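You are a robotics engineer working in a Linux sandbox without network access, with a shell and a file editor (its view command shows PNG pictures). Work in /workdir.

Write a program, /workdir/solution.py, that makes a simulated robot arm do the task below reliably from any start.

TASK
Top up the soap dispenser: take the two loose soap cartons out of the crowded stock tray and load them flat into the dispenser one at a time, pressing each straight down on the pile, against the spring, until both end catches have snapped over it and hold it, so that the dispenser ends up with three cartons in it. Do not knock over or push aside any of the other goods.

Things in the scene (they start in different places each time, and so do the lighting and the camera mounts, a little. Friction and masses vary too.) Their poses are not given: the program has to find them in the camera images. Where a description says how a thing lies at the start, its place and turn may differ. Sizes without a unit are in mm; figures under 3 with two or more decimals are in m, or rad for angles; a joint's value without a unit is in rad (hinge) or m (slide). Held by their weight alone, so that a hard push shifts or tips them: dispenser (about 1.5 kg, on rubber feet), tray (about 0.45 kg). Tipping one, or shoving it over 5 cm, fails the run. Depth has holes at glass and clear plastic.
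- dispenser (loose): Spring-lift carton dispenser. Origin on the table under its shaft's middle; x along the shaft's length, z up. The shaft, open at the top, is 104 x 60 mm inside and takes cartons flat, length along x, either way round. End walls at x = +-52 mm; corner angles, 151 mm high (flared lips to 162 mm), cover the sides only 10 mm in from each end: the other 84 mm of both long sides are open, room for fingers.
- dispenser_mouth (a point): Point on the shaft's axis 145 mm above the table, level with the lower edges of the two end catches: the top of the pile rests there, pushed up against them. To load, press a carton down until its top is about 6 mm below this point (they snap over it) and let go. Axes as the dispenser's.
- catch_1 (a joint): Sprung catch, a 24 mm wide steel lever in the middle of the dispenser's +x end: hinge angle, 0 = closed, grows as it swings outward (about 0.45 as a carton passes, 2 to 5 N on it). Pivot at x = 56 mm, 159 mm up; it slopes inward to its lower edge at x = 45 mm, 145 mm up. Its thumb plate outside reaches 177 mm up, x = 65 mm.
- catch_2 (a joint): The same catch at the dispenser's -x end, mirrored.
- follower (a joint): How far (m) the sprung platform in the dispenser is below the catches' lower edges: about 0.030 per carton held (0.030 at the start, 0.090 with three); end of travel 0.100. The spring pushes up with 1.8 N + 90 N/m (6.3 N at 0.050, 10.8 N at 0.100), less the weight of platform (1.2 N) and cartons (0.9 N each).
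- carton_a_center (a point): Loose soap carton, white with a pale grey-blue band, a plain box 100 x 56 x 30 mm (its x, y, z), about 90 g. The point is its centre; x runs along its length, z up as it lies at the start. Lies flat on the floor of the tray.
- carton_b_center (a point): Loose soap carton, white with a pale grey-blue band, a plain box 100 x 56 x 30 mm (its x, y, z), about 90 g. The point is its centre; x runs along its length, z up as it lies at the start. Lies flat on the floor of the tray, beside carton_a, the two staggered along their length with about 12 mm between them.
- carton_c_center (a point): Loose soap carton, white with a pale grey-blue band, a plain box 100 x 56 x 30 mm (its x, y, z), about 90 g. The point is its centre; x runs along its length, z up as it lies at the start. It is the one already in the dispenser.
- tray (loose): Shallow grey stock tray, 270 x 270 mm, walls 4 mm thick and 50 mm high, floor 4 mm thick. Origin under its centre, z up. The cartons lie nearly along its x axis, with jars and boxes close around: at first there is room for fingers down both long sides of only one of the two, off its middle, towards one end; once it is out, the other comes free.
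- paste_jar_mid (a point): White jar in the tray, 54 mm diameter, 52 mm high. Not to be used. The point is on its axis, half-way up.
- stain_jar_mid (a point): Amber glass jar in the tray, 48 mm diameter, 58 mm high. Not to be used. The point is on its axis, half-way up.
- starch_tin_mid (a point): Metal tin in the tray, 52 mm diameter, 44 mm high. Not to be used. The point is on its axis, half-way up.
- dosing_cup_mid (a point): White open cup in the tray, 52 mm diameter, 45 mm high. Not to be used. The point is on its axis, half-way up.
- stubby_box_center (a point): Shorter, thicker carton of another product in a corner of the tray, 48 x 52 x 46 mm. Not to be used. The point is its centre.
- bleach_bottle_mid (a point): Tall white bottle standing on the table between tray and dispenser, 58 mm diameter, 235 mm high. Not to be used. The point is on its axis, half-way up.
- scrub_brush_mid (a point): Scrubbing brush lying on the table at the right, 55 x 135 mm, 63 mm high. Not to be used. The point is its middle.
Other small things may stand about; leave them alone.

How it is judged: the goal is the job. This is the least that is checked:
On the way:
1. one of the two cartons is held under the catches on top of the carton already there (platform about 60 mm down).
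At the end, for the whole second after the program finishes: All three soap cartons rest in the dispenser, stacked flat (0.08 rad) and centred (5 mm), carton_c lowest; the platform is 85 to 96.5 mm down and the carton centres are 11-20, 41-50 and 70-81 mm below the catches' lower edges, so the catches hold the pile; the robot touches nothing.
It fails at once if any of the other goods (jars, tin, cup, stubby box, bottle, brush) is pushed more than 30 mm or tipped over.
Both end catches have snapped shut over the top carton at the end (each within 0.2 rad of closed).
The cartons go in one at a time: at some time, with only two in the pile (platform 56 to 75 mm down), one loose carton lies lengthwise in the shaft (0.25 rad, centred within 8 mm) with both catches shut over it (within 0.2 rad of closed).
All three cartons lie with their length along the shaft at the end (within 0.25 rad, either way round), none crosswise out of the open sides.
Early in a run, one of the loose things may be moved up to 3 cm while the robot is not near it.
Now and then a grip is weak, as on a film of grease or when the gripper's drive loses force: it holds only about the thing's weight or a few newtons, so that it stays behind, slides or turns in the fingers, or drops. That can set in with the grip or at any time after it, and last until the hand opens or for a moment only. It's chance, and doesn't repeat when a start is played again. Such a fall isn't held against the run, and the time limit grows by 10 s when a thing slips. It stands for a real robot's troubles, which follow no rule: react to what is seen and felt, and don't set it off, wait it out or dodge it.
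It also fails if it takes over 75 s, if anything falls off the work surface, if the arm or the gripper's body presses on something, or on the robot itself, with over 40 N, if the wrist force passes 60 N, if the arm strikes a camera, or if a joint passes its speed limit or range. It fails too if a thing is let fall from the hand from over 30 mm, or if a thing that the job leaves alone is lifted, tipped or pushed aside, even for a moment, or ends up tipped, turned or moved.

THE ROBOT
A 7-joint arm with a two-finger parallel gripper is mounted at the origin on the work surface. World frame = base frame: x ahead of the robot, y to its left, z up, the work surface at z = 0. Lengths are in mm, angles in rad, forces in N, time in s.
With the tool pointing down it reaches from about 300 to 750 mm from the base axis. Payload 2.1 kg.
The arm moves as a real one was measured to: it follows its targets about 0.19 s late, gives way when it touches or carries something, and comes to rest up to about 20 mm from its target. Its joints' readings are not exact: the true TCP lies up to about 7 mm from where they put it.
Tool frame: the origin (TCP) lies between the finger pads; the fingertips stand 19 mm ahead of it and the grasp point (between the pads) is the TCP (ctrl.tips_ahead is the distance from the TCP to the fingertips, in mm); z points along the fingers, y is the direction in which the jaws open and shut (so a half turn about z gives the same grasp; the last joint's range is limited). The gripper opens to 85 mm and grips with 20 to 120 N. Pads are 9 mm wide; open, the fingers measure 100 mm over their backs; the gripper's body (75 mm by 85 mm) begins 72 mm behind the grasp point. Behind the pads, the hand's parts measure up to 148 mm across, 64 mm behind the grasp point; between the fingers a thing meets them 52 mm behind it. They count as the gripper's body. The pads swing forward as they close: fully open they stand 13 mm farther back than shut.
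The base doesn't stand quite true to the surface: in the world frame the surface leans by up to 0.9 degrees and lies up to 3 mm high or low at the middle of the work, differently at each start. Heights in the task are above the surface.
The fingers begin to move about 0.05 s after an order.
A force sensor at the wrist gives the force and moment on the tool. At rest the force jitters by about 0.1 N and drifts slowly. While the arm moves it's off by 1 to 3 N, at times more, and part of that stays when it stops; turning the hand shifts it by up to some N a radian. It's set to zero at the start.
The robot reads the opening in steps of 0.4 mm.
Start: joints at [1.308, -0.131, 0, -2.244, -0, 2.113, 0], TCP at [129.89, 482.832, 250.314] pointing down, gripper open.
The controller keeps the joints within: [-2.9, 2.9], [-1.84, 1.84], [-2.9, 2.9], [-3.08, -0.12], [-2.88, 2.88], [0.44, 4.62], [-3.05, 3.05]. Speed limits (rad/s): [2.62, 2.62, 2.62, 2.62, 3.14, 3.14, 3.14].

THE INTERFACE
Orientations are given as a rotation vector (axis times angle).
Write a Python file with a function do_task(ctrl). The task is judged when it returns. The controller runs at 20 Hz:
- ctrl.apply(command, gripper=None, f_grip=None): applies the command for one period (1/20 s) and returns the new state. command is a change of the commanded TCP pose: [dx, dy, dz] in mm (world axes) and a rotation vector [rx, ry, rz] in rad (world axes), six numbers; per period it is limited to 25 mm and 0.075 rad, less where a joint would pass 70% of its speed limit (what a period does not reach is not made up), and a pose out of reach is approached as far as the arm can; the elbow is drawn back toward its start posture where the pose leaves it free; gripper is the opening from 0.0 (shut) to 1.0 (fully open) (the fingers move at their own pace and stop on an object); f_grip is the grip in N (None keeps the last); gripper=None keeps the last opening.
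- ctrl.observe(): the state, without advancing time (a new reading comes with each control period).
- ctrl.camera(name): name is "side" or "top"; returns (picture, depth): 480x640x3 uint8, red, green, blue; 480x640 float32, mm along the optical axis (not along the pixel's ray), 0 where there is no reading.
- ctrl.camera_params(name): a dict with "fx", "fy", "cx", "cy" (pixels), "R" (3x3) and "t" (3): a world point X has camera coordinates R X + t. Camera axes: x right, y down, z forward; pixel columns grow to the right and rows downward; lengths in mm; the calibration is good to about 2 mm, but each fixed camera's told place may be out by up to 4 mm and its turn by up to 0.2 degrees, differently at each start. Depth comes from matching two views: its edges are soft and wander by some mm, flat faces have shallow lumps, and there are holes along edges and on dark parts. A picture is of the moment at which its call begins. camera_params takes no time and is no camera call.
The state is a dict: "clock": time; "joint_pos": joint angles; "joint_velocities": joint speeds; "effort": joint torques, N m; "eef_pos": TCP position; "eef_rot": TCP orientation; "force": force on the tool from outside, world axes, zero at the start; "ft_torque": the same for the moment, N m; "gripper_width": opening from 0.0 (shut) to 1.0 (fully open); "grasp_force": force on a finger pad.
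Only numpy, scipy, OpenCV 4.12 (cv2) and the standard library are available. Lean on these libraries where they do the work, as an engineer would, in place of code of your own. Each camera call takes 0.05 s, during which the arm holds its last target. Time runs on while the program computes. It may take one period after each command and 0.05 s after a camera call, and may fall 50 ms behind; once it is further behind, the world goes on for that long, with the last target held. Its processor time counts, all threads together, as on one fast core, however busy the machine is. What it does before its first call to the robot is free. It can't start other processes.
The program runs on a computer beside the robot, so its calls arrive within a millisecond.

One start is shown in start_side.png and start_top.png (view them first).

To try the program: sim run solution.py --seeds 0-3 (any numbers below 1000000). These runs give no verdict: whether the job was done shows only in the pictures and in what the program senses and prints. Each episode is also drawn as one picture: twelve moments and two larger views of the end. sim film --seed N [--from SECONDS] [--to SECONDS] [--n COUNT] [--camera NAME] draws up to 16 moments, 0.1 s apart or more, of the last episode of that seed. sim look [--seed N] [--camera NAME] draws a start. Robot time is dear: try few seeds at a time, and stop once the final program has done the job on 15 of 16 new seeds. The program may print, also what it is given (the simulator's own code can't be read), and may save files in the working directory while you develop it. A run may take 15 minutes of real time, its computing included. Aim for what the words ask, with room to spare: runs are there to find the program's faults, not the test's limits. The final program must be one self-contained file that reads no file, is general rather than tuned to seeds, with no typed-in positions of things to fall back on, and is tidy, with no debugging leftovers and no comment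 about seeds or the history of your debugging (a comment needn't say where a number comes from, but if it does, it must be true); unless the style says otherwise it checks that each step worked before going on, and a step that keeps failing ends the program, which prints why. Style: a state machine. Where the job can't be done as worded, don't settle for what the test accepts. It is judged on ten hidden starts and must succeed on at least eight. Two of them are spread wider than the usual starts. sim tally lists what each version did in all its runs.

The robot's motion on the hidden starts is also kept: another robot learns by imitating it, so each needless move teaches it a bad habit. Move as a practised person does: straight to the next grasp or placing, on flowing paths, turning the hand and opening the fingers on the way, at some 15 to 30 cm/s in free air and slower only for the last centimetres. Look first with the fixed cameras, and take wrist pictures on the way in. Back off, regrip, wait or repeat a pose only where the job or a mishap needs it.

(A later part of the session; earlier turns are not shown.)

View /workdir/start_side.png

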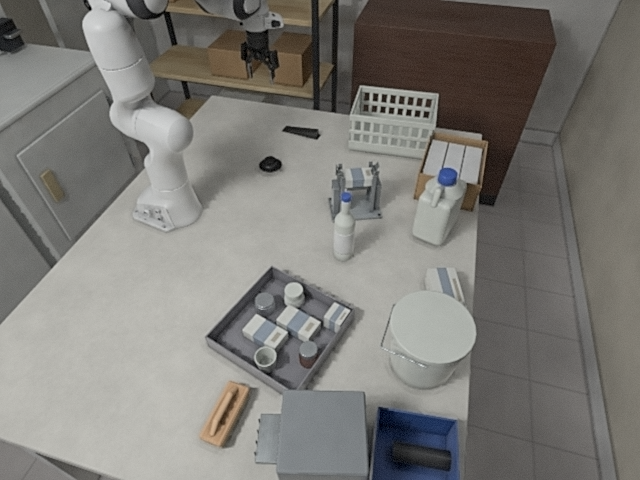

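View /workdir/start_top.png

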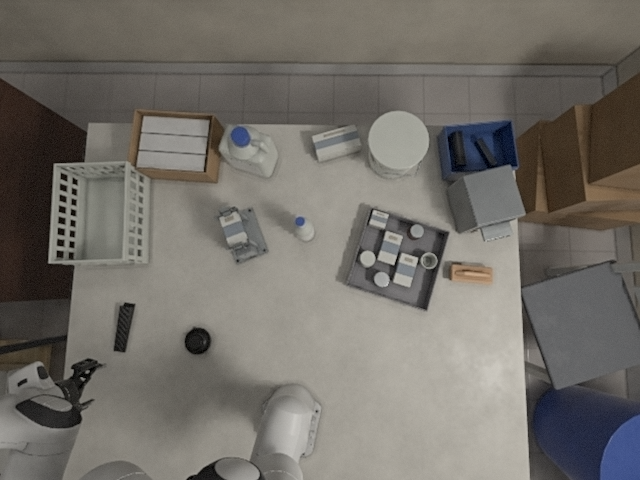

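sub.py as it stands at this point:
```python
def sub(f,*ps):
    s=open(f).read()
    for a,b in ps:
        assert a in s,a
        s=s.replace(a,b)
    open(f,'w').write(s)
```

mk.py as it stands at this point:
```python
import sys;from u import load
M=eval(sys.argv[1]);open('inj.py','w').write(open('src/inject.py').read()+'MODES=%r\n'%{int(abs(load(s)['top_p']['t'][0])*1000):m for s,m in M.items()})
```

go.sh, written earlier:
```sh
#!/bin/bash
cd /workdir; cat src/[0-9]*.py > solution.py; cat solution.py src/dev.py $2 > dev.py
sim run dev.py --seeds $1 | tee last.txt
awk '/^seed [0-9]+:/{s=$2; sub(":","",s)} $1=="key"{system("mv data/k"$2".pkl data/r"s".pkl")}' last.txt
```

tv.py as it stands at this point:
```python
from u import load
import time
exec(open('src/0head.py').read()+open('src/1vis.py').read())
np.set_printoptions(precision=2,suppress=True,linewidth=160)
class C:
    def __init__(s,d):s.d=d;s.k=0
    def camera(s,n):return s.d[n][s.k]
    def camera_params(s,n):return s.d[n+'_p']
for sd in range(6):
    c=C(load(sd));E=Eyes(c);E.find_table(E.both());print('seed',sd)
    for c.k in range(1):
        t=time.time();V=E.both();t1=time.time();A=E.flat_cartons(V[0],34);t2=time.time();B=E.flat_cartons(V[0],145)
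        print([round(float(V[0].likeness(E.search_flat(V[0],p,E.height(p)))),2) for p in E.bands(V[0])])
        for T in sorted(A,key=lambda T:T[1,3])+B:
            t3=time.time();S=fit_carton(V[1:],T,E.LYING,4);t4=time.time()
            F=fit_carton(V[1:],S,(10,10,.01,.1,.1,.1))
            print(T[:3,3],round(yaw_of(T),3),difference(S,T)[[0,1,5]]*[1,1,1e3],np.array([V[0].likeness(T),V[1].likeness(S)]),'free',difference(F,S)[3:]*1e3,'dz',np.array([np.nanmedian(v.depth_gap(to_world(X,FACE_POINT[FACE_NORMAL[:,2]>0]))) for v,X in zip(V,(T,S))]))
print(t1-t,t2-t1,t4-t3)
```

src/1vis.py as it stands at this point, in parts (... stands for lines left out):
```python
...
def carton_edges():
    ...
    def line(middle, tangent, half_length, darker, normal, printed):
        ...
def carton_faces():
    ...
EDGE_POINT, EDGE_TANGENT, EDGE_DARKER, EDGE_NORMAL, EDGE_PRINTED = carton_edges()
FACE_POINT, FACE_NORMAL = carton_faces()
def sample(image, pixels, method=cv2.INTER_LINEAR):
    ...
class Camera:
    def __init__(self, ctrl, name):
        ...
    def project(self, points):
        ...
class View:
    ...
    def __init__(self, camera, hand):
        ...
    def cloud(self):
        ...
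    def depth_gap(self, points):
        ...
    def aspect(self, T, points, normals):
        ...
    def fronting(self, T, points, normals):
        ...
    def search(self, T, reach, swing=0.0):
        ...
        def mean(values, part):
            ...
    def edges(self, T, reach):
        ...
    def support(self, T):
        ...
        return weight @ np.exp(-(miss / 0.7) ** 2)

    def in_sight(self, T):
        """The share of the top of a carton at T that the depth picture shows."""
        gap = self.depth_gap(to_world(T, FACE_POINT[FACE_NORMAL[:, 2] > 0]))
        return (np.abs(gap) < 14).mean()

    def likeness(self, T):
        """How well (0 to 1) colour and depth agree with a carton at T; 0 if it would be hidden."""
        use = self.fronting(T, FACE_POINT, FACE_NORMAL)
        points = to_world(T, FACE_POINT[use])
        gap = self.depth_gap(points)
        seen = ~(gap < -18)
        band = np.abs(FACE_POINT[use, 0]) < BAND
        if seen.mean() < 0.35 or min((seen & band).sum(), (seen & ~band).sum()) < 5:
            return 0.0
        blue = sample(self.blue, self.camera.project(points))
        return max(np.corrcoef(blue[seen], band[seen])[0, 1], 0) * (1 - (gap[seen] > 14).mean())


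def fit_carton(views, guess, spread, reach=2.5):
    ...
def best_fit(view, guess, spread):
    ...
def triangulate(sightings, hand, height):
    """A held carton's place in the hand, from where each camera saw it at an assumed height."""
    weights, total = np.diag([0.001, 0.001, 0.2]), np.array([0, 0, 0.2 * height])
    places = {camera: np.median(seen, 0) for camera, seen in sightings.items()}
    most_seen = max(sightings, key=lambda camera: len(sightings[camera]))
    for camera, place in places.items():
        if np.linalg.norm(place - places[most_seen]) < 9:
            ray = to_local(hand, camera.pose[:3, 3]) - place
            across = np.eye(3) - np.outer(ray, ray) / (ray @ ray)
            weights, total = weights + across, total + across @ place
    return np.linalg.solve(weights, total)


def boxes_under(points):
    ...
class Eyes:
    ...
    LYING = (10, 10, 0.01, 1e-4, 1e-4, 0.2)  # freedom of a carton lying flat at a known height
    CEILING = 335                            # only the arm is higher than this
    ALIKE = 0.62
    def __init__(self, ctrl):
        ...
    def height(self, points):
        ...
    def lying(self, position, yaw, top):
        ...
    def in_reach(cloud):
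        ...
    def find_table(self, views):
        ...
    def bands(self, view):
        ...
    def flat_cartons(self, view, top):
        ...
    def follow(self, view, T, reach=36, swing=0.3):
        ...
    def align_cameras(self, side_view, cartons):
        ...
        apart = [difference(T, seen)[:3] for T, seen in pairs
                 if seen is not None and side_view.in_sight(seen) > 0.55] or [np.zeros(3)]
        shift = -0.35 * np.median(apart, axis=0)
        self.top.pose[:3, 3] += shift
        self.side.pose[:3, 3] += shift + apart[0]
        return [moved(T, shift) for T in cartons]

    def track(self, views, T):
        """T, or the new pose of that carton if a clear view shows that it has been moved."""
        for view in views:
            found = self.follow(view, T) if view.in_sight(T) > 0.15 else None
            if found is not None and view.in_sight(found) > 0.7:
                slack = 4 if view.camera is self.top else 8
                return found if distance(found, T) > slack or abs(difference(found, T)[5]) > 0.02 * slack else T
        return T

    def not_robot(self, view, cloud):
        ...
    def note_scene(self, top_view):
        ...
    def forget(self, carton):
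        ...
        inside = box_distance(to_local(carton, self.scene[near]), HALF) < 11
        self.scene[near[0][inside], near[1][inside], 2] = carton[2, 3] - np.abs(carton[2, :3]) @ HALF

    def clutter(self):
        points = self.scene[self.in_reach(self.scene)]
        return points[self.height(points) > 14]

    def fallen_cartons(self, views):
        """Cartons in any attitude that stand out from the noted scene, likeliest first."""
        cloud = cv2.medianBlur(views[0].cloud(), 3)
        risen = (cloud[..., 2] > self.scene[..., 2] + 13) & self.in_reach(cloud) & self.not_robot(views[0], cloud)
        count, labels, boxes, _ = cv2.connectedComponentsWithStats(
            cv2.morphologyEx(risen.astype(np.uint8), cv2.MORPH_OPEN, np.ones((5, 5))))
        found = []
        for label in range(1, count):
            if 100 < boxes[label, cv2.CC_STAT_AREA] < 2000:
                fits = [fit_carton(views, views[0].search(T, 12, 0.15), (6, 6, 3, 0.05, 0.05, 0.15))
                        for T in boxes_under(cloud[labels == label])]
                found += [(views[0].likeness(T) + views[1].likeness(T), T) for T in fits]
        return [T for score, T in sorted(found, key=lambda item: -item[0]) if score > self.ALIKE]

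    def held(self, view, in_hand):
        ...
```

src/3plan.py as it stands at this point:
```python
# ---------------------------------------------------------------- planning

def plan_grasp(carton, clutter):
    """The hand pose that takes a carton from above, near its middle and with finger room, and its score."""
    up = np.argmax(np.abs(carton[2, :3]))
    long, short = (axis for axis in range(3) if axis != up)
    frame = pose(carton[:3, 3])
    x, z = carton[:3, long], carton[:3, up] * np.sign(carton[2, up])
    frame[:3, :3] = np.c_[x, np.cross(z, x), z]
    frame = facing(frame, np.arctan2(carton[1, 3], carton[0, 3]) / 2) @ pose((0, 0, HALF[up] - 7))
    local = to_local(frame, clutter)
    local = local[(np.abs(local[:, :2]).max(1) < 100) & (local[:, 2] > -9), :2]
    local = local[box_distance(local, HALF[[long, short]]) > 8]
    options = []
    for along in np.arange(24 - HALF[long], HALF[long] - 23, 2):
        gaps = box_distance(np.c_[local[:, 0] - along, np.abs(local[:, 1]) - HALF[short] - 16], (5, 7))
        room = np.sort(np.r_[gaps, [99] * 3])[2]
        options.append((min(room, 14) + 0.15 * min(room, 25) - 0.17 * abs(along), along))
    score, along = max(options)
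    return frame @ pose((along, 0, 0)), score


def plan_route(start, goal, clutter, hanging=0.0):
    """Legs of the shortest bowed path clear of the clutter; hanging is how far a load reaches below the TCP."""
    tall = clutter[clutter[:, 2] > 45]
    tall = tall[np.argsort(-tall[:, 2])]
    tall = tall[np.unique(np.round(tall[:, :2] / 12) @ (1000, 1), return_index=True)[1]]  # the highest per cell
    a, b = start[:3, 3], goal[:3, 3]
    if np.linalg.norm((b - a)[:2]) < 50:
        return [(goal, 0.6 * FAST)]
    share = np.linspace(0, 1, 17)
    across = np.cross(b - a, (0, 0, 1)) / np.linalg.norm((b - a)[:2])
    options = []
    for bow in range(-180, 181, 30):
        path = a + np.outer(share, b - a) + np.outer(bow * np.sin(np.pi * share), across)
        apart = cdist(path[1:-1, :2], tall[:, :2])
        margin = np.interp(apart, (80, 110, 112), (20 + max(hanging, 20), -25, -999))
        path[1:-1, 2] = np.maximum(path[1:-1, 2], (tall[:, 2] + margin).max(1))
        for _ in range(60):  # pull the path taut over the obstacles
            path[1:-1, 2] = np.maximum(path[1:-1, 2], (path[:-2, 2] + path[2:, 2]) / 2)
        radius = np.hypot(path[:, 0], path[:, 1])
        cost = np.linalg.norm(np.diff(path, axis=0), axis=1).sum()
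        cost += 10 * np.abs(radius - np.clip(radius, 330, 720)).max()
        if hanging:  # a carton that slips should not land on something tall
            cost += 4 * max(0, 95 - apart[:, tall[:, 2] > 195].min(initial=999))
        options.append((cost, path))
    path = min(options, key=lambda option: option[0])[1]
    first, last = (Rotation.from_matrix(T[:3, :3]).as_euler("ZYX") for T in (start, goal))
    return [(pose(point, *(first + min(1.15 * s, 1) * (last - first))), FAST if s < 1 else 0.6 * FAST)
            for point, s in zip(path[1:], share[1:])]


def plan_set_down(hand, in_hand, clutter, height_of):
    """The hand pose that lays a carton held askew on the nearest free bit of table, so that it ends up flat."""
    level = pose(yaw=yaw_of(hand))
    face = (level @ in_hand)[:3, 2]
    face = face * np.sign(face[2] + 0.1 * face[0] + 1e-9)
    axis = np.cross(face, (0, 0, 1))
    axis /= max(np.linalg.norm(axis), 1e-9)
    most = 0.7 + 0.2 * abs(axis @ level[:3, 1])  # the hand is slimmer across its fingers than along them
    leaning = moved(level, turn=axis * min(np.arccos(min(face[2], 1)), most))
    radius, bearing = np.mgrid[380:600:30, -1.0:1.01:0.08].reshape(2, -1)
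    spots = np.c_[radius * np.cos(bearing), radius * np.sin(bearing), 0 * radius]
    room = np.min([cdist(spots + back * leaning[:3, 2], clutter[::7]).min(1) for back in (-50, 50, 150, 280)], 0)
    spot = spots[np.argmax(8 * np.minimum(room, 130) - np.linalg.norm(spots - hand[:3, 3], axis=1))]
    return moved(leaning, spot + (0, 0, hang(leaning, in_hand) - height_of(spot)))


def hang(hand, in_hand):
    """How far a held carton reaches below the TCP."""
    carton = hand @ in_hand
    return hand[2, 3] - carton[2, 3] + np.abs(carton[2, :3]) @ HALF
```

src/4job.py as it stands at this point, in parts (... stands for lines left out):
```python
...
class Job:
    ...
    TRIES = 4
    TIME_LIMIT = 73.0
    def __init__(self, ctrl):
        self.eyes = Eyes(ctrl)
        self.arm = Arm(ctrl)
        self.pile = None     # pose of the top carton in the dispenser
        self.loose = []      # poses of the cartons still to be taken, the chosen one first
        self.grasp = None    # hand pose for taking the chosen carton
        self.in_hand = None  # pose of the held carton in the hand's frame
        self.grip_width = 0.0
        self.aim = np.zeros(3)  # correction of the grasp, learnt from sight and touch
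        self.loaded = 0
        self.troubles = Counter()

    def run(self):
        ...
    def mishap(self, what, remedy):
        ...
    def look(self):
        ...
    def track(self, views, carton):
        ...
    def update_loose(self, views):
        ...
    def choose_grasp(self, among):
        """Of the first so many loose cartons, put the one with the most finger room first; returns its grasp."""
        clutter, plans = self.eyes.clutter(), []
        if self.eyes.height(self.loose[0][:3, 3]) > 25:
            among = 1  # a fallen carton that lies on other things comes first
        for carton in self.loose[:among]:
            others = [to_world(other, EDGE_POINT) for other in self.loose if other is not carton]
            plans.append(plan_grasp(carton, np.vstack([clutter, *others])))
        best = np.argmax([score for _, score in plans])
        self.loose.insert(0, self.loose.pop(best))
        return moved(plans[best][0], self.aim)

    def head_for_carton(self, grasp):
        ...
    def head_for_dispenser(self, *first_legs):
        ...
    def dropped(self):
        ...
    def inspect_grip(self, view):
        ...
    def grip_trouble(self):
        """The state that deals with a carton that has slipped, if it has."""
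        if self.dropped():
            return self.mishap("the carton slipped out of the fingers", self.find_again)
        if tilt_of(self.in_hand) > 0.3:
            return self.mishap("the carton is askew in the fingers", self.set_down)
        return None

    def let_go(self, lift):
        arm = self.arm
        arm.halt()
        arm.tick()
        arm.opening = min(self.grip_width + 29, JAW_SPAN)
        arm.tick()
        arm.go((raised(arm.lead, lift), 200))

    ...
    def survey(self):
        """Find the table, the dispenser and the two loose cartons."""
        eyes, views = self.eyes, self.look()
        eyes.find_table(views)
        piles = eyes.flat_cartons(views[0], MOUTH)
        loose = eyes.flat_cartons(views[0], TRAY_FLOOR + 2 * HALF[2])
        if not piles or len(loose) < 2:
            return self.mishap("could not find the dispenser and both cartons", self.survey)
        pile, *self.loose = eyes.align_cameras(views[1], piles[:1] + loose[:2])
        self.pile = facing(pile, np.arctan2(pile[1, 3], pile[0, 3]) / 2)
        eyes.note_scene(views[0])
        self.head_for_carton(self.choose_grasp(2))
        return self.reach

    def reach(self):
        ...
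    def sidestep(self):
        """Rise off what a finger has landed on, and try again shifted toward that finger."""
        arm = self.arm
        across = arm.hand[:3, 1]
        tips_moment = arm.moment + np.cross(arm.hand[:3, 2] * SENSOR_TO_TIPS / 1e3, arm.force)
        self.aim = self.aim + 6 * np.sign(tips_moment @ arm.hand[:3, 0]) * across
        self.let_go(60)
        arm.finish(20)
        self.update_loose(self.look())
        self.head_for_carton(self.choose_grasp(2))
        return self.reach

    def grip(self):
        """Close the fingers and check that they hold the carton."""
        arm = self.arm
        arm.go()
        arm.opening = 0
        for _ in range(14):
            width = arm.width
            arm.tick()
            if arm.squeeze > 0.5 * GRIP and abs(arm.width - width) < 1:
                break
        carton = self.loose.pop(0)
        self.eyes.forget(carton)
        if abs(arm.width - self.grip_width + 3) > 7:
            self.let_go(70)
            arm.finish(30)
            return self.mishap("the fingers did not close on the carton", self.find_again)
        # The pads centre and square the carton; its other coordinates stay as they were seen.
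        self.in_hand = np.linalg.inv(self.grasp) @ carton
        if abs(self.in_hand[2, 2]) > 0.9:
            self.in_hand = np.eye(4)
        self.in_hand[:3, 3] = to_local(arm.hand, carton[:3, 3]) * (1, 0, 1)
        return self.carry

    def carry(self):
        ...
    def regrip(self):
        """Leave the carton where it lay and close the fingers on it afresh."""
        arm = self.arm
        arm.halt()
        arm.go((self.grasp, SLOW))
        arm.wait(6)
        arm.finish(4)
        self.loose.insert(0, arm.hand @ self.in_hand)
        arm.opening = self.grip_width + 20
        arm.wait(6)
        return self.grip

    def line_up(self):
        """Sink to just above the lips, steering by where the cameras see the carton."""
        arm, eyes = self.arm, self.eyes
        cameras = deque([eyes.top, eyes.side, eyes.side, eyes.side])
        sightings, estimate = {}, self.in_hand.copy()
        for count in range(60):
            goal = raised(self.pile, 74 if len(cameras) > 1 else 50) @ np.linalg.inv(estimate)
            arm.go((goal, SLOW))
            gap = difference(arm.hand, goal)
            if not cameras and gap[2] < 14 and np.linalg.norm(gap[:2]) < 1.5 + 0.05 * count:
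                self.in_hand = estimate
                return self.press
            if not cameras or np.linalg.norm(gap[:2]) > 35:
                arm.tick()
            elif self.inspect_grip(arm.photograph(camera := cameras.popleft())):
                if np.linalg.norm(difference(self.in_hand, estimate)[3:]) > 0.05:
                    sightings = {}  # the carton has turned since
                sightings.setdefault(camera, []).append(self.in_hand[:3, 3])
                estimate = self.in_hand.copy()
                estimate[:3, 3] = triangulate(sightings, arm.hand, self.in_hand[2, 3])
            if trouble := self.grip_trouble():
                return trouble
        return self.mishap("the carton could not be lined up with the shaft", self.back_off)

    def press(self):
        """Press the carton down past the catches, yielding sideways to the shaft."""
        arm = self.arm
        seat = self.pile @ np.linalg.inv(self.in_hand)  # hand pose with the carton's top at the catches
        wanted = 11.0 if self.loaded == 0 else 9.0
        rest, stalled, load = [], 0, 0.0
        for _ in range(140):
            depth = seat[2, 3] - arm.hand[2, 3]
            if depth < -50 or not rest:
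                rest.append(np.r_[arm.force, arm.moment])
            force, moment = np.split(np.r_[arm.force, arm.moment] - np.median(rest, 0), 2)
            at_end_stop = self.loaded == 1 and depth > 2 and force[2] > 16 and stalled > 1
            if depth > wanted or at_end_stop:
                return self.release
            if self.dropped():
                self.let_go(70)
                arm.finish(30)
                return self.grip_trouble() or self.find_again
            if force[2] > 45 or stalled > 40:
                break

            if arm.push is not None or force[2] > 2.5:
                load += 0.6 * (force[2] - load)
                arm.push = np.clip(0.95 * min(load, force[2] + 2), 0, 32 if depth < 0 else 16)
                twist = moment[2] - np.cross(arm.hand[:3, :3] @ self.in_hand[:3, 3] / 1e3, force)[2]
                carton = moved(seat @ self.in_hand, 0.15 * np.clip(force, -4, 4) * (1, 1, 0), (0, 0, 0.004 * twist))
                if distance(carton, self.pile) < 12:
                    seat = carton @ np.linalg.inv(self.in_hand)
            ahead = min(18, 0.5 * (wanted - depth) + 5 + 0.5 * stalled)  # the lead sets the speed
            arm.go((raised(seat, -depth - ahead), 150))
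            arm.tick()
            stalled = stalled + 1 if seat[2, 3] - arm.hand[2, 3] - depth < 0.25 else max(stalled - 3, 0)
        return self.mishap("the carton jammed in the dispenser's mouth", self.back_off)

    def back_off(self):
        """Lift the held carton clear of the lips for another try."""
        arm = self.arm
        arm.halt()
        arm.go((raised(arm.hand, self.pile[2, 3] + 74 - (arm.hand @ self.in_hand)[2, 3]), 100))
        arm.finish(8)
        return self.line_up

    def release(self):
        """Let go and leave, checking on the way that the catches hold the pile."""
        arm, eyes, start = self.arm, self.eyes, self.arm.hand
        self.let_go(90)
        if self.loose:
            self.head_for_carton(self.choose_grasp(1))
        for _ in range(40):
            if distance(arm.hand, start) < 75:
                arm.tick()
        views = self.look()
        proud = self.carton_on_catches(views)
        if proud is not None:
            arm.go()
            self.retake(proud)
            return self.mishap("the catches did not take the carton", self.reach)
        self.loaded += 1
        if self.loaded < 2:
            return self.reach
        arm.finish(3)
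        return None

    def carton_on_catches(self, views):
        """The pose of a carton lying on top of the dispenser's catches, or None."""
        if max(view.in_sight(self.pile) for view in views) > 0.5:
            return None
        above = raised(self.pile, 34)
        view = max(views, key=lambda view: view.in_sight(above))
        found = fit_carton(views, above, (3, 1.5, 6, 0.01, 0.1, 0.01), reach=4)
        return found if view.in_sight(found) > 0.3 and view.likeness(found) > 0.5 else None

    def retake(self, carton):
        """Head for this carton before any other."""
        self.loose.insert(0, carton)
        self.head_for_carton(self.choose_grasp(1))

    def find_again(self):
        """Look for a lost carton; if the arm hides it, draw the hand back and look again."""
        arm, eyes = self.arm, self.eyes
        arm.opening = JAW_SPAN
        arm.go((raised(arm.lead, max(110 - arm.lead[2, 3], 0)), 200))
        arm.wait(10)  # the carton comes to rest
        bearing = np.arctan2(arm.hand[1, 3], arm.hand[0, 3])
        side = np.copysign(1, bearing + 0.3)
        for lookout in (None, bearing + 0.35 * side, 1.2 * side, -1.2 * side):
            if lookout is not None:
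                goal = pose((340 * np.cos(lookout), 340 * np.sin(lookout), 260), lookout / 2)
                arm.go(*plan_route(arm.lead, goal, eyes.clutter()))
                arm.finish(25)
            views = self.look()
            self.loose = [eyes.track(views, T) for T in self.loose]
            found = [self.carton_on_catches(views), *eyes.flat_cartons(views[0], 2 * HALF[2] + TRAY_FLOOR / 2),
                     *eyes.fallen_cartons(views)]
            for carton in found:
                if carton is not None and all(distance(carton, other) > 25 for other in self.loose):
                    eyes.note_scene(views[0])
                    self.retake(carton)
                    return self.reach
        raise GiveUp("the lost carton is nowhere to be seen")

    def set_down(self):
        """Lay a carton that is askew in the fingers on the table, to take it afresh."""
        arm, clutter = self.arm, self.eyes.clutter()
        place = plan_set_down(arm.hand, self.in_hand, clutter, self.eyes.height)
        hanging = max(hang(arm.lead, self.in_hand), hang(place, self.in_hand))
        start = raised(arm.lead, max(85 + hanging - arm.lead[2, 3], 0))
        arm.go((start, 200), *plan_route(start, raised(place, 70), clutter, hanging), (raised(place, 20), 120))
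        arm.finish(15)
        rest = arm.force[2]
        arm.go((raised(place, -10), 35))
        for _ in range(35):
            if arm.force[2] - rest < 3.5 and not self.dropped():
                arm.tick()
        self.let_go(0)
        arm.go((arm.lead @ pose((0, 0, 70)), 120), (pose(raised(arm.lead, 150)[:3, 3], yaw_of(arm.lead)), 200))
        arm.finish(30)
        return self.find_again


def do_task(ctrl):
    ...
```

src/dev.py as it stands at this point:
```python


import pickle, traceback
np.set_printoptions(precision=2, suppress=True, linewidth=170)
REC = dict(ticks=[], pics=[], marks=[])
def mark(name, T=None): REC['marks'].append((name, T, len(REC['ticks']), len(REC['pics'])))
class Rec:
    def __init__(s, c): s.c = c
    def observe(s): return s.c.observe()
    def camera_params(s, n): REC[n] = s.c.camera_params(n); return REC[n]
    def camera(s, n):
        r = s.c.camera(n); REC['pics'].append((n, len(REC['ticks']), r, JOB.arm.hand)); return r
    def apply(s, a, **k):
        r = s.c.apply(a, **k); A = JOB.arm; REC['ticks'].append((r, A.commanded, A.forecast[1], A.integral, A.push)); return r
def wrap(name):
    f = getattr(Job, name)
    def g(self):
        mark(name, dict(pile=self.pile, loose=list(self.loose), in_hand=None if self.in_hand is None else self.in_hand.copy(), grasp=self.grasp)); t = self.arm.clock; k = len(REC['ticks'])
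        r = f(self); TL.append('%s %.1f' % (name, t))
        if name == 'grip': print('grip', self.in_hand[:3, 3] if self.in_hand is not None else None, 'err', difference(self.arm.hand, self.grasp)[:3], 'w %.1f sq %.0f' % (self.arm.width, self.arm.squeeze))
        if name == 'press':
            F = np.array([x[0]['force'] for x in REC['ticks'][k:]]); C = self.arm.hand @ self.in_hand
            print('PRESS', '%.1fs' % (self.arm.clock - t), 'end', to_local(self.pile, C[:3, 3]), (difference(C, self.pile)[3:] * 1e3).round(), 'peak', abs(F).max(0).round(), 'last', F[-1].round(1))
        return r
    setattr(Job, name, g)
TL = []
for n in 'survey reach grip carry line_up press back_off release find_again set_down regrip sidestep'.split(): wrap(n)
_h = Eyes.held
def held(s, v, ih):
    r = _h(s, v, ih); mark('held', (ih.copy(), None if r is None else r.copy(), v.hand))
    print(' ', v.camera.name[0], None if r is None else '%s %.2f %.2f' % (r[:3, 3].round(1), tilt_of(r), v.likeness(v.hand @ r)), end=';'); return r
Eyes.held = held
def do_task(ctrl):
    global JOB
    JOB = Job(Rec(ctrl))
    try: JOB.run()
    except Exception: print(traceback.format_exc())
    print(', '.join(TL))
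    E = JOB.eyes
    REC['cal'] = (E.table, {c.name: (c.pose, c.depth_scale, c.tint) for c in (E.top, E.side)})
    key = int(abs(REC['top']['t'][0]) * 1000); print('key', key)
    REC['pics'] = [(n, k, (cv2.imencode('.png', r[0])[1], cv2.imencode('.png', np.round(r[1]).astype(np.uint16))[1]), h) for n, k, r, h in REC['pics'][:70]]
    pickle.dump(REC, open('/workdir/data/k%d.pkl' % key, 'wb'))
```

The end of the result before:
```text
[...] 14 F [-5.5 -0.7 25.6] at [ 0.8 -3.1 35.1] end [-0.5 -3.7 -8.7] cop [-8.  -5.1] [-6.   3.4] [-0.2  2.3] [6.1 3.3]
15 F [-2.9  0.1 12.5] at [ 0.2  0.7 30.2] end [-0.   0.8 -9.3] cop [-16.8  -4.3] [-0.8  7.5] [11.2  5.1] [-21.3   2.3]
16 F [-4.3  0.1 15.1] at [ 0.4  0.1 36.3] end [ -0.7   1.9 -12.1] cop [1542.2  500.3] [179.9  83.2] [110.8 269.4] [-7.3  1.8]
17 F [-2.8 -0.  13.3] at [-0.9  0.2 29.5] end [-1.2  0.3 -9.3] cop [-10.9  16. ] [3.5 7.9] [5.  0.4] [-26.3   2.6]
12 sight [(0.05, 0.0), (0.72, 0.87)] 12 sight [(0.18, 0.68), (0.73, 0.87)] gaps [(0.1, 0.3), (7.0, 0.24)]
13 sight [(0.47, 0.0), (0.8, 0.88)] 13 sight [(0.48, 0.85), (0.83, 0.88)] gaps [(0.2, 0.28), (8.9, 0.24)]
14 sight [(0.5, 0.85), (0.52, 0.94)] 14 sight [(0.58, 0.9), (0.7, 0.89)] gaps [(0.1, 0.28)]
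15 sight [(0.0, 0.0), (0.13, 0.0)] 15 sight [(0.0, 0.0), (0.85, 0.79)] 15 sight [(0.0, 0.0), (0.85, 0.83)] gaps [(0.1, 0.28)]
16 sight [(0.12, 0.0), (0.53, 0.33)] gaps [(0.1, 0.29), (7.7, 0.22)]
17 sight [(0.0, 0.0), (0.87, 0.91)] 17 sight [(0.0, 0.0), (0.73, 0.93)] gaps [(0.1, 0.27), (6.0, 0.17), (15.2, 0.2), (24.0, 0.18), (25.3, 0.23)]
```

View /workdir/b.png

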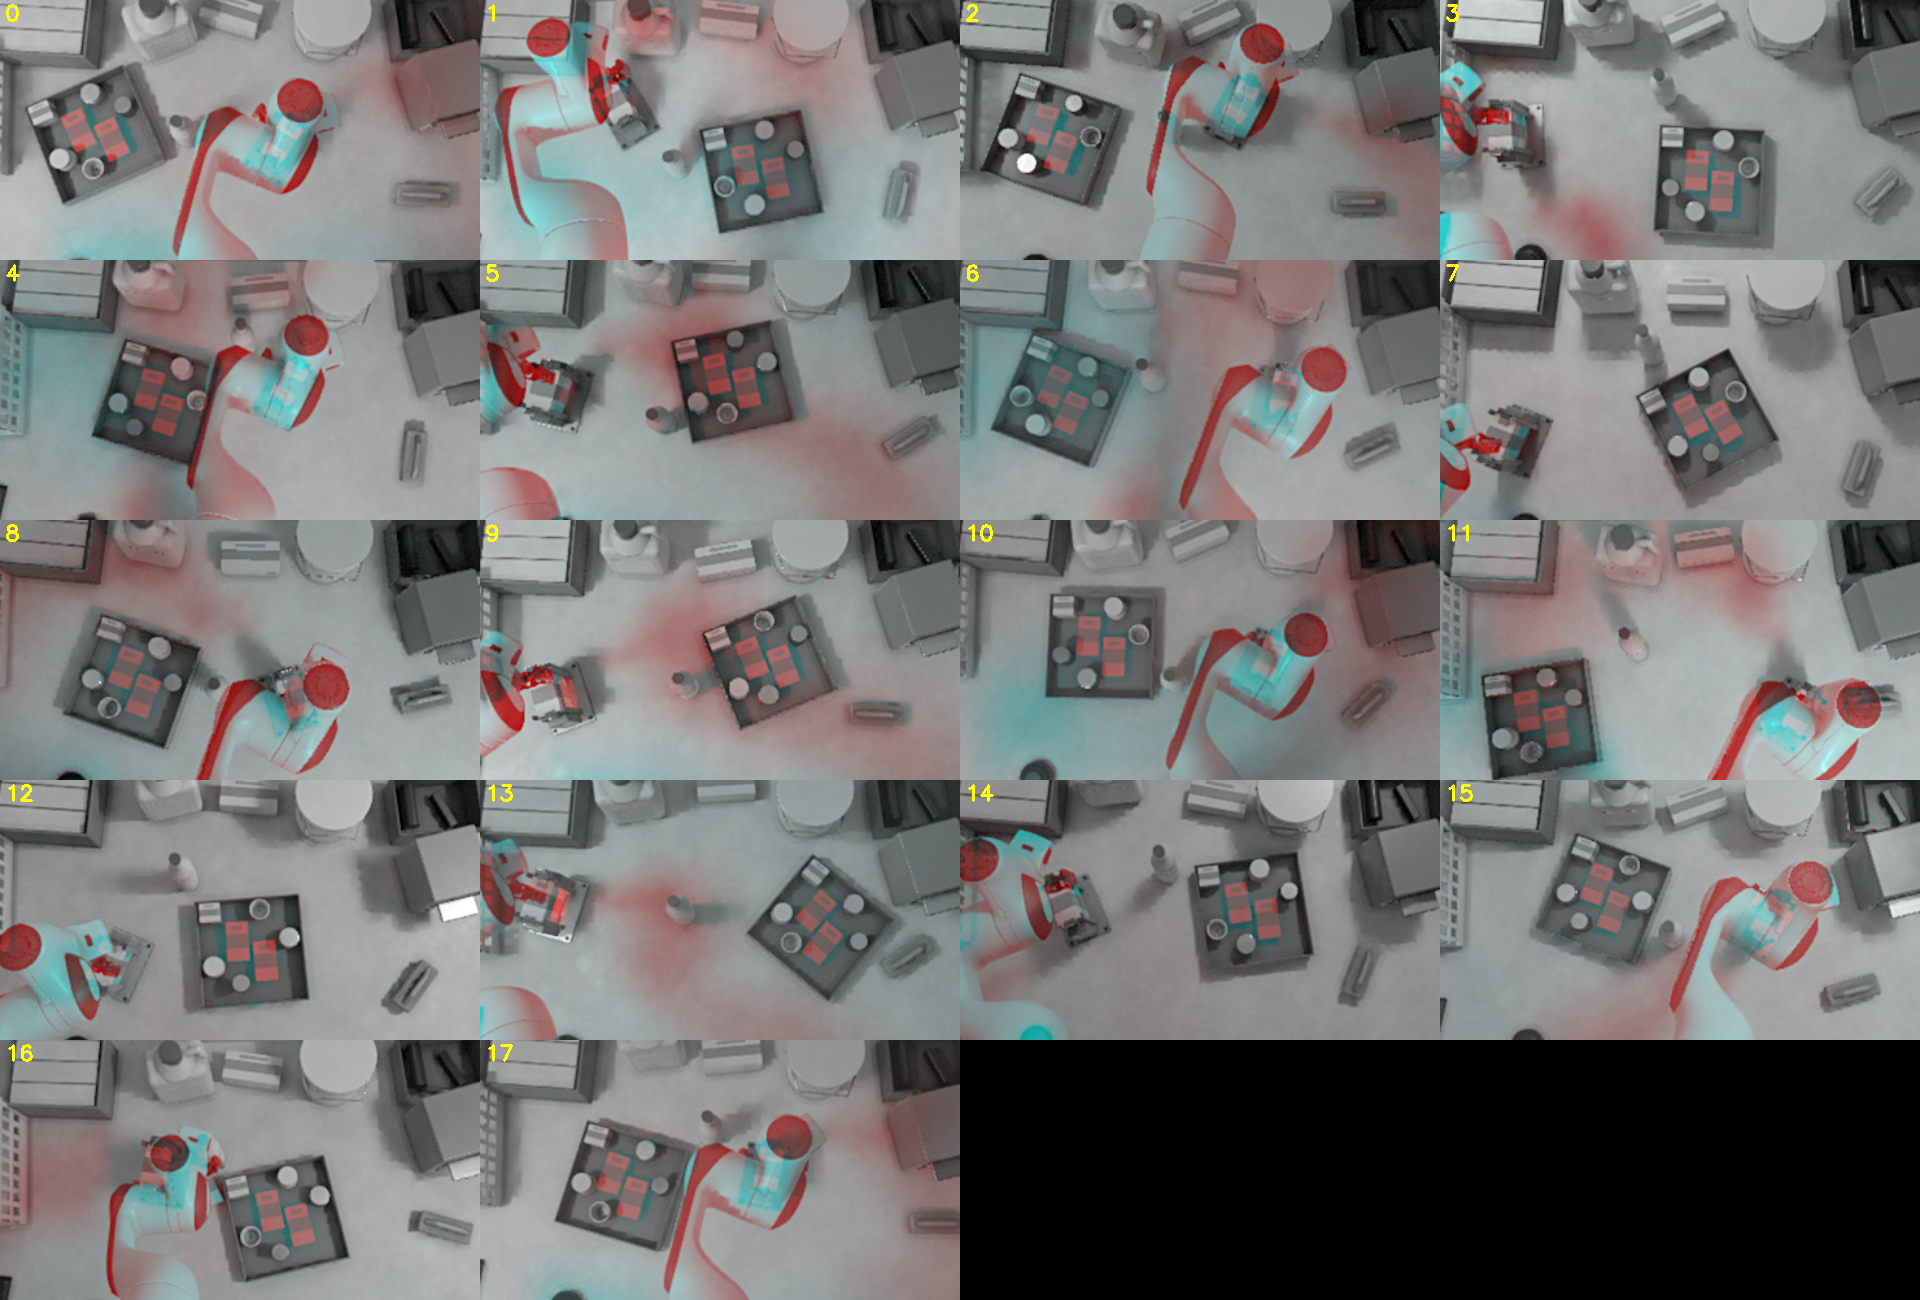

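```bash
cd /workdir; python3 - <<'E'
from sub import sub
sub('src/1vis.py',("np.diag([0.001, 0.001, 0.2]), np.array([0, 0, 0.2 * height])","np.diag([0.001, 0.001, 1.0]), np.array([0, 0, height])"),
("across = np.eye(3) - np.outer(ray, ray) / (ray @ ray)","across = 0.4 * len(sightings[camera]) ** 2 * (np.eye(3) - np.outer(ray, ray) / (ray @ ray))"),
("    def likeness(",'''    def top_is_bare(self, T):
        """True if the top of a carton at T is seen with nothing lying on it."""
        gap = self.depth_gap(to_world(T, FACE_POINT[FACE_NORMAL[:, 2] > 0]))
        return self.in_sight(T) > max(0.3, 2 * ((gap > -70) & (gap < -14)).mean())

    def likeness('''))
sub('src/3plan.py',('''    local = local[(np.abs(local[:, :2]).max(1) < 100) & (local[:, 2] > -9), :2]
    local = local[box_distance(local, HALF[[long, short]]) > 8]
''','''    local = local[(np.abs(local[:, :2]).max(1) < 120) & (local[:, 2] > -9)]
    local = local[box_distance(local[:, :2], HALF[[long, short]]) > 8]
    high = local[local[:, 2] > 45]
'''),('''        options.append((min(room, 14)''','''        bulk = np.minimum(box_distance(high - (along, 0, 100), (25, 75, 55)),     # the linkage
                          box_distance(high - (along + 20, -15, 200), (60, 60, 55)))  # the wrist
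        if (bulk < 0).sum() > 8:
            room -= 30
        options.append((min(room, 14)'''),
('''def plan_route''','''def plan_slide(carton, clutter):
    """The level shift, free of obstacles, that best makes room for a grasp; None if none does."""
    near = clutter[np.linalg.norm(clutter[:, :2] - carton[:2, 3], axis=1) < 220]
    near = near[box_distance(to_local(carton, near), HALF) > 8]
    options = []
    for length, heading in np.mgrid[30:91:30, 0:2 * np.pi:np.pi / 8].reshape(2, -1).T:
        shift = length * pose(yaw=heading)[:3, 0]
        swept = (box_distance(to_local(moved(carton, share * shift), near)[:, :2], HALF[:2]) for share in (0.3, 0.6, 1))
        if all((gaps < 4).sum() < 3 for gaps in swept):
            options.append((plan_grasp(moved(carton, shift), near)[1] - 0.05 * length, shift))
    score, shift = max(options, key=lambda option: option[0], default=(0, None))
    return shift if score > 5 else None


def plan_route'''))
s=open('src/4job.py').read()
def between(a,b,new):
    global s
    i=s.index(a);j=s.index(b,i);s=s[:i]+new+s[j:]
between("    def release","    def set_down",'''    def release(self):
        """Let go and leave, checking on the way that the catches hold the pile."""
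        arm, start = self.arm, self.arm.hand
        self.let_go(90)
        if self.loose:
            self.head_for_carton(self.choose_grasp(1))
        for _ in range(40):
            if distance(arm.hand, start) < 75:
                arm.tick()
        for views in self.looks():
            if any(view.top_is_bare(self.pile) for view in views):
                self.loaded += 1
                return self.reach if self.loose else self.come_to_rest
            if (carton := self.eyes.on_catches(views, self.pile)) is not None:
                self.loose.insert(0, carton)
                return self.mishap("the catches did not take the carton", self.retake)
        raise GiveUp("the top of the pile is not to be seen under the catches")

    def come_to_rest(self):
        self.arm.finish(3)

    def find_again(self):
        """Find a carton that has left the fingers."""
        arm, eyes = self.arm, self.eyes
        arm.opening = JAW_SPAN
        arm.go((raised(arm.lead, max(110 - arm.lead[2, 3], 0)), 200))
        arm.wait(10)  # the carton comes to rest
        for views in self.looks():
            self.loose = [eyes.track(views, T) for T in self.loose]
            flat = [eyes.lying(T[:3, 3], yaw_of(T), 2 * HALF[2] + TRAY_FLOOR * (distance(T, self.tray) < 150))
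                    for T in eyes.flat_cartons(views[0], 2 * HALF[2] + TRAY_FLOOR / 2)]
            for carton in (*flat, eyes.on_catches(views, self.pile), *eyes.fallen_cartons(views)):
                if carton is not None and all(distance(carton, other) > 25 for other in (self.pile, *self.loose)):
                    eyes.note_scene(views[0])
                    self.loose.insert(0, carton)
                    hemmed_in = any(carton is T for T in flat) and plan_grasp(carton, eyes.clutter())[1] < 3
                    return self.slide_clear if hemmed_in else self.retake
        raise GiveUp("the lost carton is nowhere to be seen")

    def retake(self):
        """Head for the carton that has just been found again."""
        self.arm.go()
        self.head_for_carton(self.choose_grasp(1))
        return self.reach

    def slide_clear(self):
        """Draw a carton that has fallen into a tight spot out of it, with the shut fingertips on its top."""
        arm, carton, clutter = self.arm, self.loose[0], self.eyes.clutter()
        shift = plan_slide(carton, clutter)
        if shift is None:
            return self.retake
        # Touching ahead of the middle makes the carton trail straight behind the fingers.
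        ahead = np.clip(shift @ carton[:3, :3], (-30, -10, 0), (30, 10, 0))
        touch = facing(carton @ pose(ahead + (0, 0, HALF[2] + arm.ctrl.tips_ahead)), yaw_of(arm.hand))
        arm.opening = 0
        arm.go(*plan_route(arm.lead, raised(touch, 60), clutter), (raised(touch, 15), SLOW))
        arm.finish(10)
        self.touch_down(touch)
        arm.push = 7.0
        arm.wait(4)
        arm.go((moved(arm.lead, shift * (1 + 12 / np.linalg.norm(shift))), SLOW))
        arm.finish(14)
        arm.halt()
        arm.go((raised(arm.lead, 70), 200))
        arm.finish(30)
        self.eyes.forget(self.loose.pop(0))
        return self.mishap("the carton had to be slid clear", self.find_again)

''')
between("        rest = arm.force[2]\n","        self.let_go(0)",'''        self.touch_down(place)
''')
s=s.replace('''(raised(place, 20), 120))
''','''(raised(place, 20), 120))
        while arm.route:
            arm.tick()
            if self.dropped():
                return self.grip_trouble()
''')
s=s.replace('''    def track(self''','''    def looks(self):
        """Pictures from here and then, for as long as they are wanted, with the arm drawn out of the way."""
        yield self.look()
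        arm = self.arm
        bearing = np.arctan2(arm.hand[1, 3], arm.hand[0, 3])
        side = np.copysign(1, bearing + 0.3)
        for lookout in (bearing + 0.35 * side, 1.2 * side):
            goal = pose((340 * np.cos(lookout), 340 * np.sin(lookout), 260), lookout / 2)
            arm.go(*plan_route(arm.lead, goal, self.eyes.clutter()))
            arm.finish(25)
            yield self.look()

    def track(self''')
s=s.replace('''    def let_go''','''    def touching_side(self):
        """Unit vector across the fingers, toward the side on which something pushes up."""
        arm = self.arm
        moment = arm.moment + np.cross(arm.hand[:3, 2] * SENSOR_TO_TIPS / 1e3, arm.force)
        return np.sign(moment @ arm.hand[:3, 0]) * arm.hand[:3, 1]

    def touch_down(self, goal):
        """Sink toward goal, and a little beyond, until something bears the hand."""
        arm, rest = self.arm, self.arm.force[2]
        arm.go((raised(goal, -12), 35))
        for _ in range(35):
            if arm.force[2] - rest < 3.5:
                arm.tick()
        arm.halt()

    def let_go''')
between("        across = arm.hand[:3, 1]","        self.let_go(60)","        self.nudge = self.nudge + 6 * self.touching_side()\n")
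s=s.replace("        self.aim = np.zeros(3)  # correction of the grasp, learnt from sight and touch\n","        self.aim = np.zeros(3)    # sideways disagreement of cameras and arm at the grasp\n        self.nudge = np.zeros(3)  # shift for the next try after bumping into something\n")
s=s.replace("plans[best][0], self.aim)","plans[best][0], self.aim + self.nudge)")
s=s.replace("        carton = self.loose.pop(0)\n","        carton = self.taken = self.loose.pop(0)\n        self.nudge = np.zeros(3)\n").replace("self.loose.insert(0, arm.hand @ self.in_hand)","self.loose.insert(0, self.taken)")
s=s.replace("        self.in_hand = None ","        self.taken = None    # where the held carton lay\n        self.in_hand = None ").replace("        self.loose = []  ","        self.tray = None     # roughly the middle of the tray\n        self.loose = []  ")
s=s.replace("        self.pile = facing(","        self.tray = pose(np.mean(self.loose, 0)[:3, 3])\n        self.pile = facing(")
s=s.replace("goal = raised(self.pile, 74 if len(cameras) > 1 else 50) @","goal = moved(self.pile, self.nudge + (0, 0, 74 if len(cameras) > 1 else 50)) @")
s=s.replace("seat = self.pile @ np.linalg.inv(self.in_hand)  # hand pose with the carton's top at the catches","seat = moved(self.pile, self.nudge) @ np.linalg.inv(self.in_hand)  # puts the carton's top at the catches")
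s=s.replace("force[2] > 45","force[2] > 37").replace("0, 32 if","0, 28 if")
s=s.replace('''another try."""
        arm = self.arm
''','''another try, away from the side that bore it."""
        arm = self.arm
        self.nudge = self.nudge - 3 * self.touching_side()
''')
s=s.replace("        self.let_go(90)\n","        self.nudge = np.zeros(3)\n        self.let_go(90)\n")
s=s.replace("return self.grip_trouble() or self.find_again",'return self.mishap("the carton slipped out of the fingers", self.find_again)')
open('src/4job.py','w').write(s)
sub('src/1vis.py',("    def fallen_cartons",'''    def on_catches(self, views, pile):
        """The pose of a carton that lies in the dispenser's mouth on top of the catches, or None."""
        if any(view.top_is_bare(pile) for view in views):
            return None
        above = raised(pile, 34)
        view = max(views, key=lambda view: view.in_sight(above))
        fits = (fit_carton(views, above @ pose((0, 0, z), pitch=pitch), (3, 1.5, 6, 0.01, 0.1, 0.01))
                for z, pitch in ((0, 0), (8, 0), (6, -0.2), (6, 0.2), (-8, -0.2), (-8, 0.2)))
        found = max(fits, key=view.support)
        return found if view.in_sight(found) > 0.3 and view.likeness(found) > 0.5 else None

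    def fallen_cartons'''))
sub('src/dev.py',("regrip sidestep","regrip sidestep slide_clear"),("s.c = c","s.c = c; s.tips_ahead = c.tips_ahead"))
E
cat >> src/inject.py <<'E'
_sv = Job.survey
def survey(self):
    r = _sv(self); m = MODES.get(int(abs(REC['top']['t'][0]) * 1000))
    if m and m[0] == 'moved':
        self.pile = moved(self.pile, (-20, 22 * m[1], 0), (0, 0, .1)); self.loose = [moved(T, (18, 24 * m[1], 0)) for T in self.loose]
        self.eyes.scene[..., :2] += np.float32([18, 24 * m[1]]); self.arm.go(); self.head_for_carton(self.choose_grasp(2))
    return r
Job.survey = survey
E
python3 mk.py "{16:('line_up',62,4),18:('moved',1,0),19:(200,56.2,99),20:(150,56.5,3),21:('moved',-1,0)}"; ./go.sh 16,18,19,20,21 inj.py | grep -v -e key -e printed
```

```text
seed 16: ran (36.23 s, 1.32 s of it while the program computed)
  peaks (forces smoothed over 0.04 s; joint_speed as a share of its limit): {'wrist_N': 14.56, 'joint_speed': 0.38}
    grip [-19.7    0.    -6.73] err [ 1.92 -1.19 -1.17] w 52.5 sq 94
      s [-19.4   1.3  -6.7] 0.00 0.84;  s [-20.8   3.3  -6.7] 0.00 0.90;INJECT ('line_up', 62, 4) 6.6
      t None;7.0 s: the carton slipped out of the fingers
    13.6 s: the carton had to be slid clear
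    grip [-3.39  0.   -6.76] err [ 0.06 -0.7  -1.23] w 52.9 sq 94
      s [-3.3  0.8 -6.7] 0.00 0.86;  s [-2.8  5.9 -6.7] 0.00 0.86;  t None;  s [-5.6  6.1 -6.7] 0.00 0.87;  s [-6.2  7.6 -6.7] 0.00 0.94;  s [-6.3  6.6 -6.7] 0.00 0.91;PRESS 2.1s end [ -1.5    4.87 -11.28] [ -2.  -1. -12.] peak [ 5.  6. 14.] last [-0.1 -1.6  6.4]
    grip [-1.2   0.   -8.76] err [ 1.42 -1.66  0.78] w 52.2 sq 94
      s [ 0.4  1.1 -8.7] 0.00 0.85;  s [-1.8  2.  -8.7] 0.00 0.85;  t None;  s [-4.1  1.8 -8.7] 0.00 0.83;  s [-4.2  2.6 -8.7] 0.00 0.82;  s [-4.1  2.9 -8.7] 0.00 0.81;PRESS 2.3s end [-2.12  0.26 -9.41] [-3. -5.  0.] peak [ 4.  2. 13.] last [-0.1  0.3  7.4]
    Done: both cartons are under the catches.
    survey 0.0, reach 0.2, grip 4.5, carry 4.9, line_up 6.6, find_again 7.0, slide_clear 7.7, find_again 13.6, reach 15.8, grip 18.4, carry 18.7, line_up 20.2, press 21.3, release 23.4, reach 24.6, grip 26.9, carry 27.2, line_up 29.2, press 30.4, release 32.7
seed 18: ran (25.7 s, 0.9 s of it while the program computed)
  peaks (forces smoothed over 0.04 s; joint_speed as a share of its limit): {'wrist_N': 22.7, 'joint_speed': 0.32}
    grip [13.7   0.   -8.54] err [ 2.51 -0.75  0.4 ] w 52.5 sq 94
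      s [17.1  2.8 -8.5] 0.00 0.80;  s [ 9.3 -0.5 -8.3] 0.00 0.80;  t [ 6.1 -7.8 -8.3] 0.00 0.72;  s [ 5.3  4.8 -8.3] 0.00 0.88;  s [ 5.2  5.8 -8.3] 0.00 0.82;  s [ 5.2  6.1 -8.3] 0.00 0.84;PRESS 2.2s end [ -1.35   2.06 -11.5 ] [-2. -3.  7.] peak [ 2.  2. 12.] last [ 0.5 -0.2  5.2]
    grip [-29.11   0.    -9.83] err [3.07 0.07 2.09] w 52.5 sq 93
      s [-26.8  -1.1  -9.8] 0.00 0.83;  s [-33.4   4.2  -9.8] 0.00 0.87;  t None;  s [-36.9   7.   -9.8] 0.00 0.69;  s [-38.5   7.4  -9.7] 0.00 0.81;  s [-39.2   7.1  -9.7] 0.00 0.85;PRESS 1.9s end [-1.36  5.34 -9.22] [ 4. -2. -8.] peak [ 3.  6. 23.] last [ 1.8 -0.4  7.3]
    Done: both cartons are under the catches.
    survey 0.0, reach 0.2, grip 5.5, carry 5.9, line_up 8.9, press 10.3, release 12.6, reach 13.7, grip 16.8, carry 17.2, line_up 19.7, press 20.8, release 22.8
seed 19: ran (24.37 s, 0.57 s of it while the program computed)
  peaks (forces smoothed over 0.04 s; joint_speed as a share of its limit): {'wrist_N': 13.76, 'joint_speed': 0.37}
    grip [-19.42   0.    -7.04] err [ 2.32 -2.13 -0.88] w 52.5 sq 94
      s [-19.9   2.6  -7.1] 0.00 0.83;INJECT (200, 56.2, 99) 6.2
      s None;  t None;  s None;  s None;  s None;PRESS 2.1s end [  0.56   0.78 -11.15] [-0. -4. -1.] peak [1. 1. 1.] last [0.5 0.8 0.8]
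    grip [-0.83  0.   -8.3 ] err [ 1.65 -1.98  0.29] w 52.2 sq 94
      s [-0.6  3.2 -8.4] 0.00 0.82;  s [-6.7  0.6 -8.2] 0.00 0.72;  t [-8.7  1.6 -8.2] 0.00 0.63;  s [-10.5   1.1  -8.1] 0.00 0.73;  s [-11.2   3.1  -8.2] 0.00 0.84;  s [-11.9   3.5  -8.2] 0.00 0.86;PRESS 2.2s end [ 0.17  1.29 -9.75] [-2. -5.  1.] peak [ 1.  2. 10.] last [0.3 0.8 5.3]
    Done: both cartons are under the catches.
    survey 0.0, reach 0.2, grip 4.4, carry 4.8, line_up 7.2, press 8.3, release 10.5, reach 11.6, grip 14.6, carry 15.0, line_up 17.8, press 18.9, release 21.1
seed 20: ran (28.4 s, 0.95 s of it while the program computed)
  peaks (forces smoothed over 0.04 s; joint_speed as a share of its limit): {'wrist_N': 12.24, 'joint_speed': 0.3}
    grip [-19.72   0.    -7.04] err [ 1.69 -1.66 -0.84] w 52.2 sq 94
      s [-16.6   1.8  -7. ] 0.00 0.77;INJECT (150, 56.5, 3) 6.5
    6.8 s: the carton slipped out of the fingers
    grip [-2.62  0.   -9.2 ] err [ 1.99 -0.63  1.23] w 51.8 sq 94
      s [-0.7  3.2 -9.2] 0.00 0.81;  s [-0.8  2.  -9.2] 0.00 0.86;  t None;  s [-1.4  0.8 -9.4] 0.00 0.82;  s [-1.2  1.  -9.4] 0.00 0.77;  s [-1.2  0.4 -9.5] 0.00 0.84;PRESS 2.2s end [  1.38   0.81 -11.07] [ 3.  1. -2.] peak [3. 1. 8.] last [ 0.4 -0.6  6. ]
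    grip [-0.17  0.   -8.89] err [ 1.23 -1.45  0.92] w 51.8 sq 94
      s [ 3.4  1.6 -8.9] 0.00 0.83;  s [ 1.3 -3.1 -9. ] 0.00 0.76;  t None;  s [-0.9 -1.4 -9. ] 0.00 0.84;  s [-1.2 -1.3 -9. ] 0.00 0.75;  s [-1.2 -0.6 -9. ] 0.00 0.78;PRESS 2.2s end [ 1.18  0.26 -9.33] [-0. -2.  1.] peak [ 2.  1. 10.] last [ 1.1 -0.7  7.1]
    Done: both cartons are under the catches.
    survey 0.0, reach 0.2, grip 4.8, carry 5.2, find_again 6.8, reach 7.5, grip 9.4, carry 9.8, line_up 11.5, press 12.7, release 14.8, reach 15.9, grip 18.7, carry 19.1, line_up 21.6, press 22.8, release 25.0
seed 21: ran (21.69 s, 0.64 s of it while the program computed)
  peaks (forces smoothed over 0.04 s; joint_speed as a share of its limit): {'wrist_N': 13.18, 'joint_speed': 0.2}
    grip [-15.17  -0.    -7.61] err [ 1.59  0.67 -0.42] w 52.2 sq 94
      s [-14.3   3.2  -7.6] 0.00 0.75;  s [-12.9   4.9  -7.7] 0.00 0.74;  t None;  s [-11.7   7.   -7.7] 0.00 0.75;  s [-11.5   7.5  -7.7] 0.00 0.68;  s [-11.6   7.1  -7.7] 0.00 0.75;PRESS 2.2s end [  1.04   0.12 -11.24] [0. 0. 0.] peak [2. 1. 7.] last [ 0.3 -0.8  5.9]
    grip [-0.35  0.   -8.99] err [0.76 1.01 1.  ] w 51.8 sq 94
      s [ 1.6  2.4 -9. ] 0.00 0.81;  s [ 2.2  3.4 -8.9] 0.00 0.80;  t None;  s [ 3.6  6.1 -8.9] 0.00 0.82;  s [ 3.6  6.1 -9. ] 0.00 0.80;  s [ 3.7  5.9 -8.9] 0.00 0.81;PRESS 2.1s end [ 0.82  0.07 -9.22] [-1. -0.  1.] peak [ 2.  1. 13.] last [ 0.2 -0.7  7.4]
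    Done: both cartons are under the catches.
    survey 0.0, reach 0.2, grip 3.7, carry 4.1, line_up 6.2, press 7.3, release 9.5, reach 10.7, grip 12.9, carry 13.2, line_up 15.1, press 16.3, release 18.4
seed 16 drawn, picture: /workdir/pics/film_57_16.png
seed 18 drawn, picture: /workdir/pics/film_57_18.png
seed 19 drawn, picture: /workdir/pics/film_57_19.png
seed 20 drawn, picture: /workdir/pics/film_57_20.png
seed 21 drawn, picture: /workdir/pics/film_57_21.png
5 run
```

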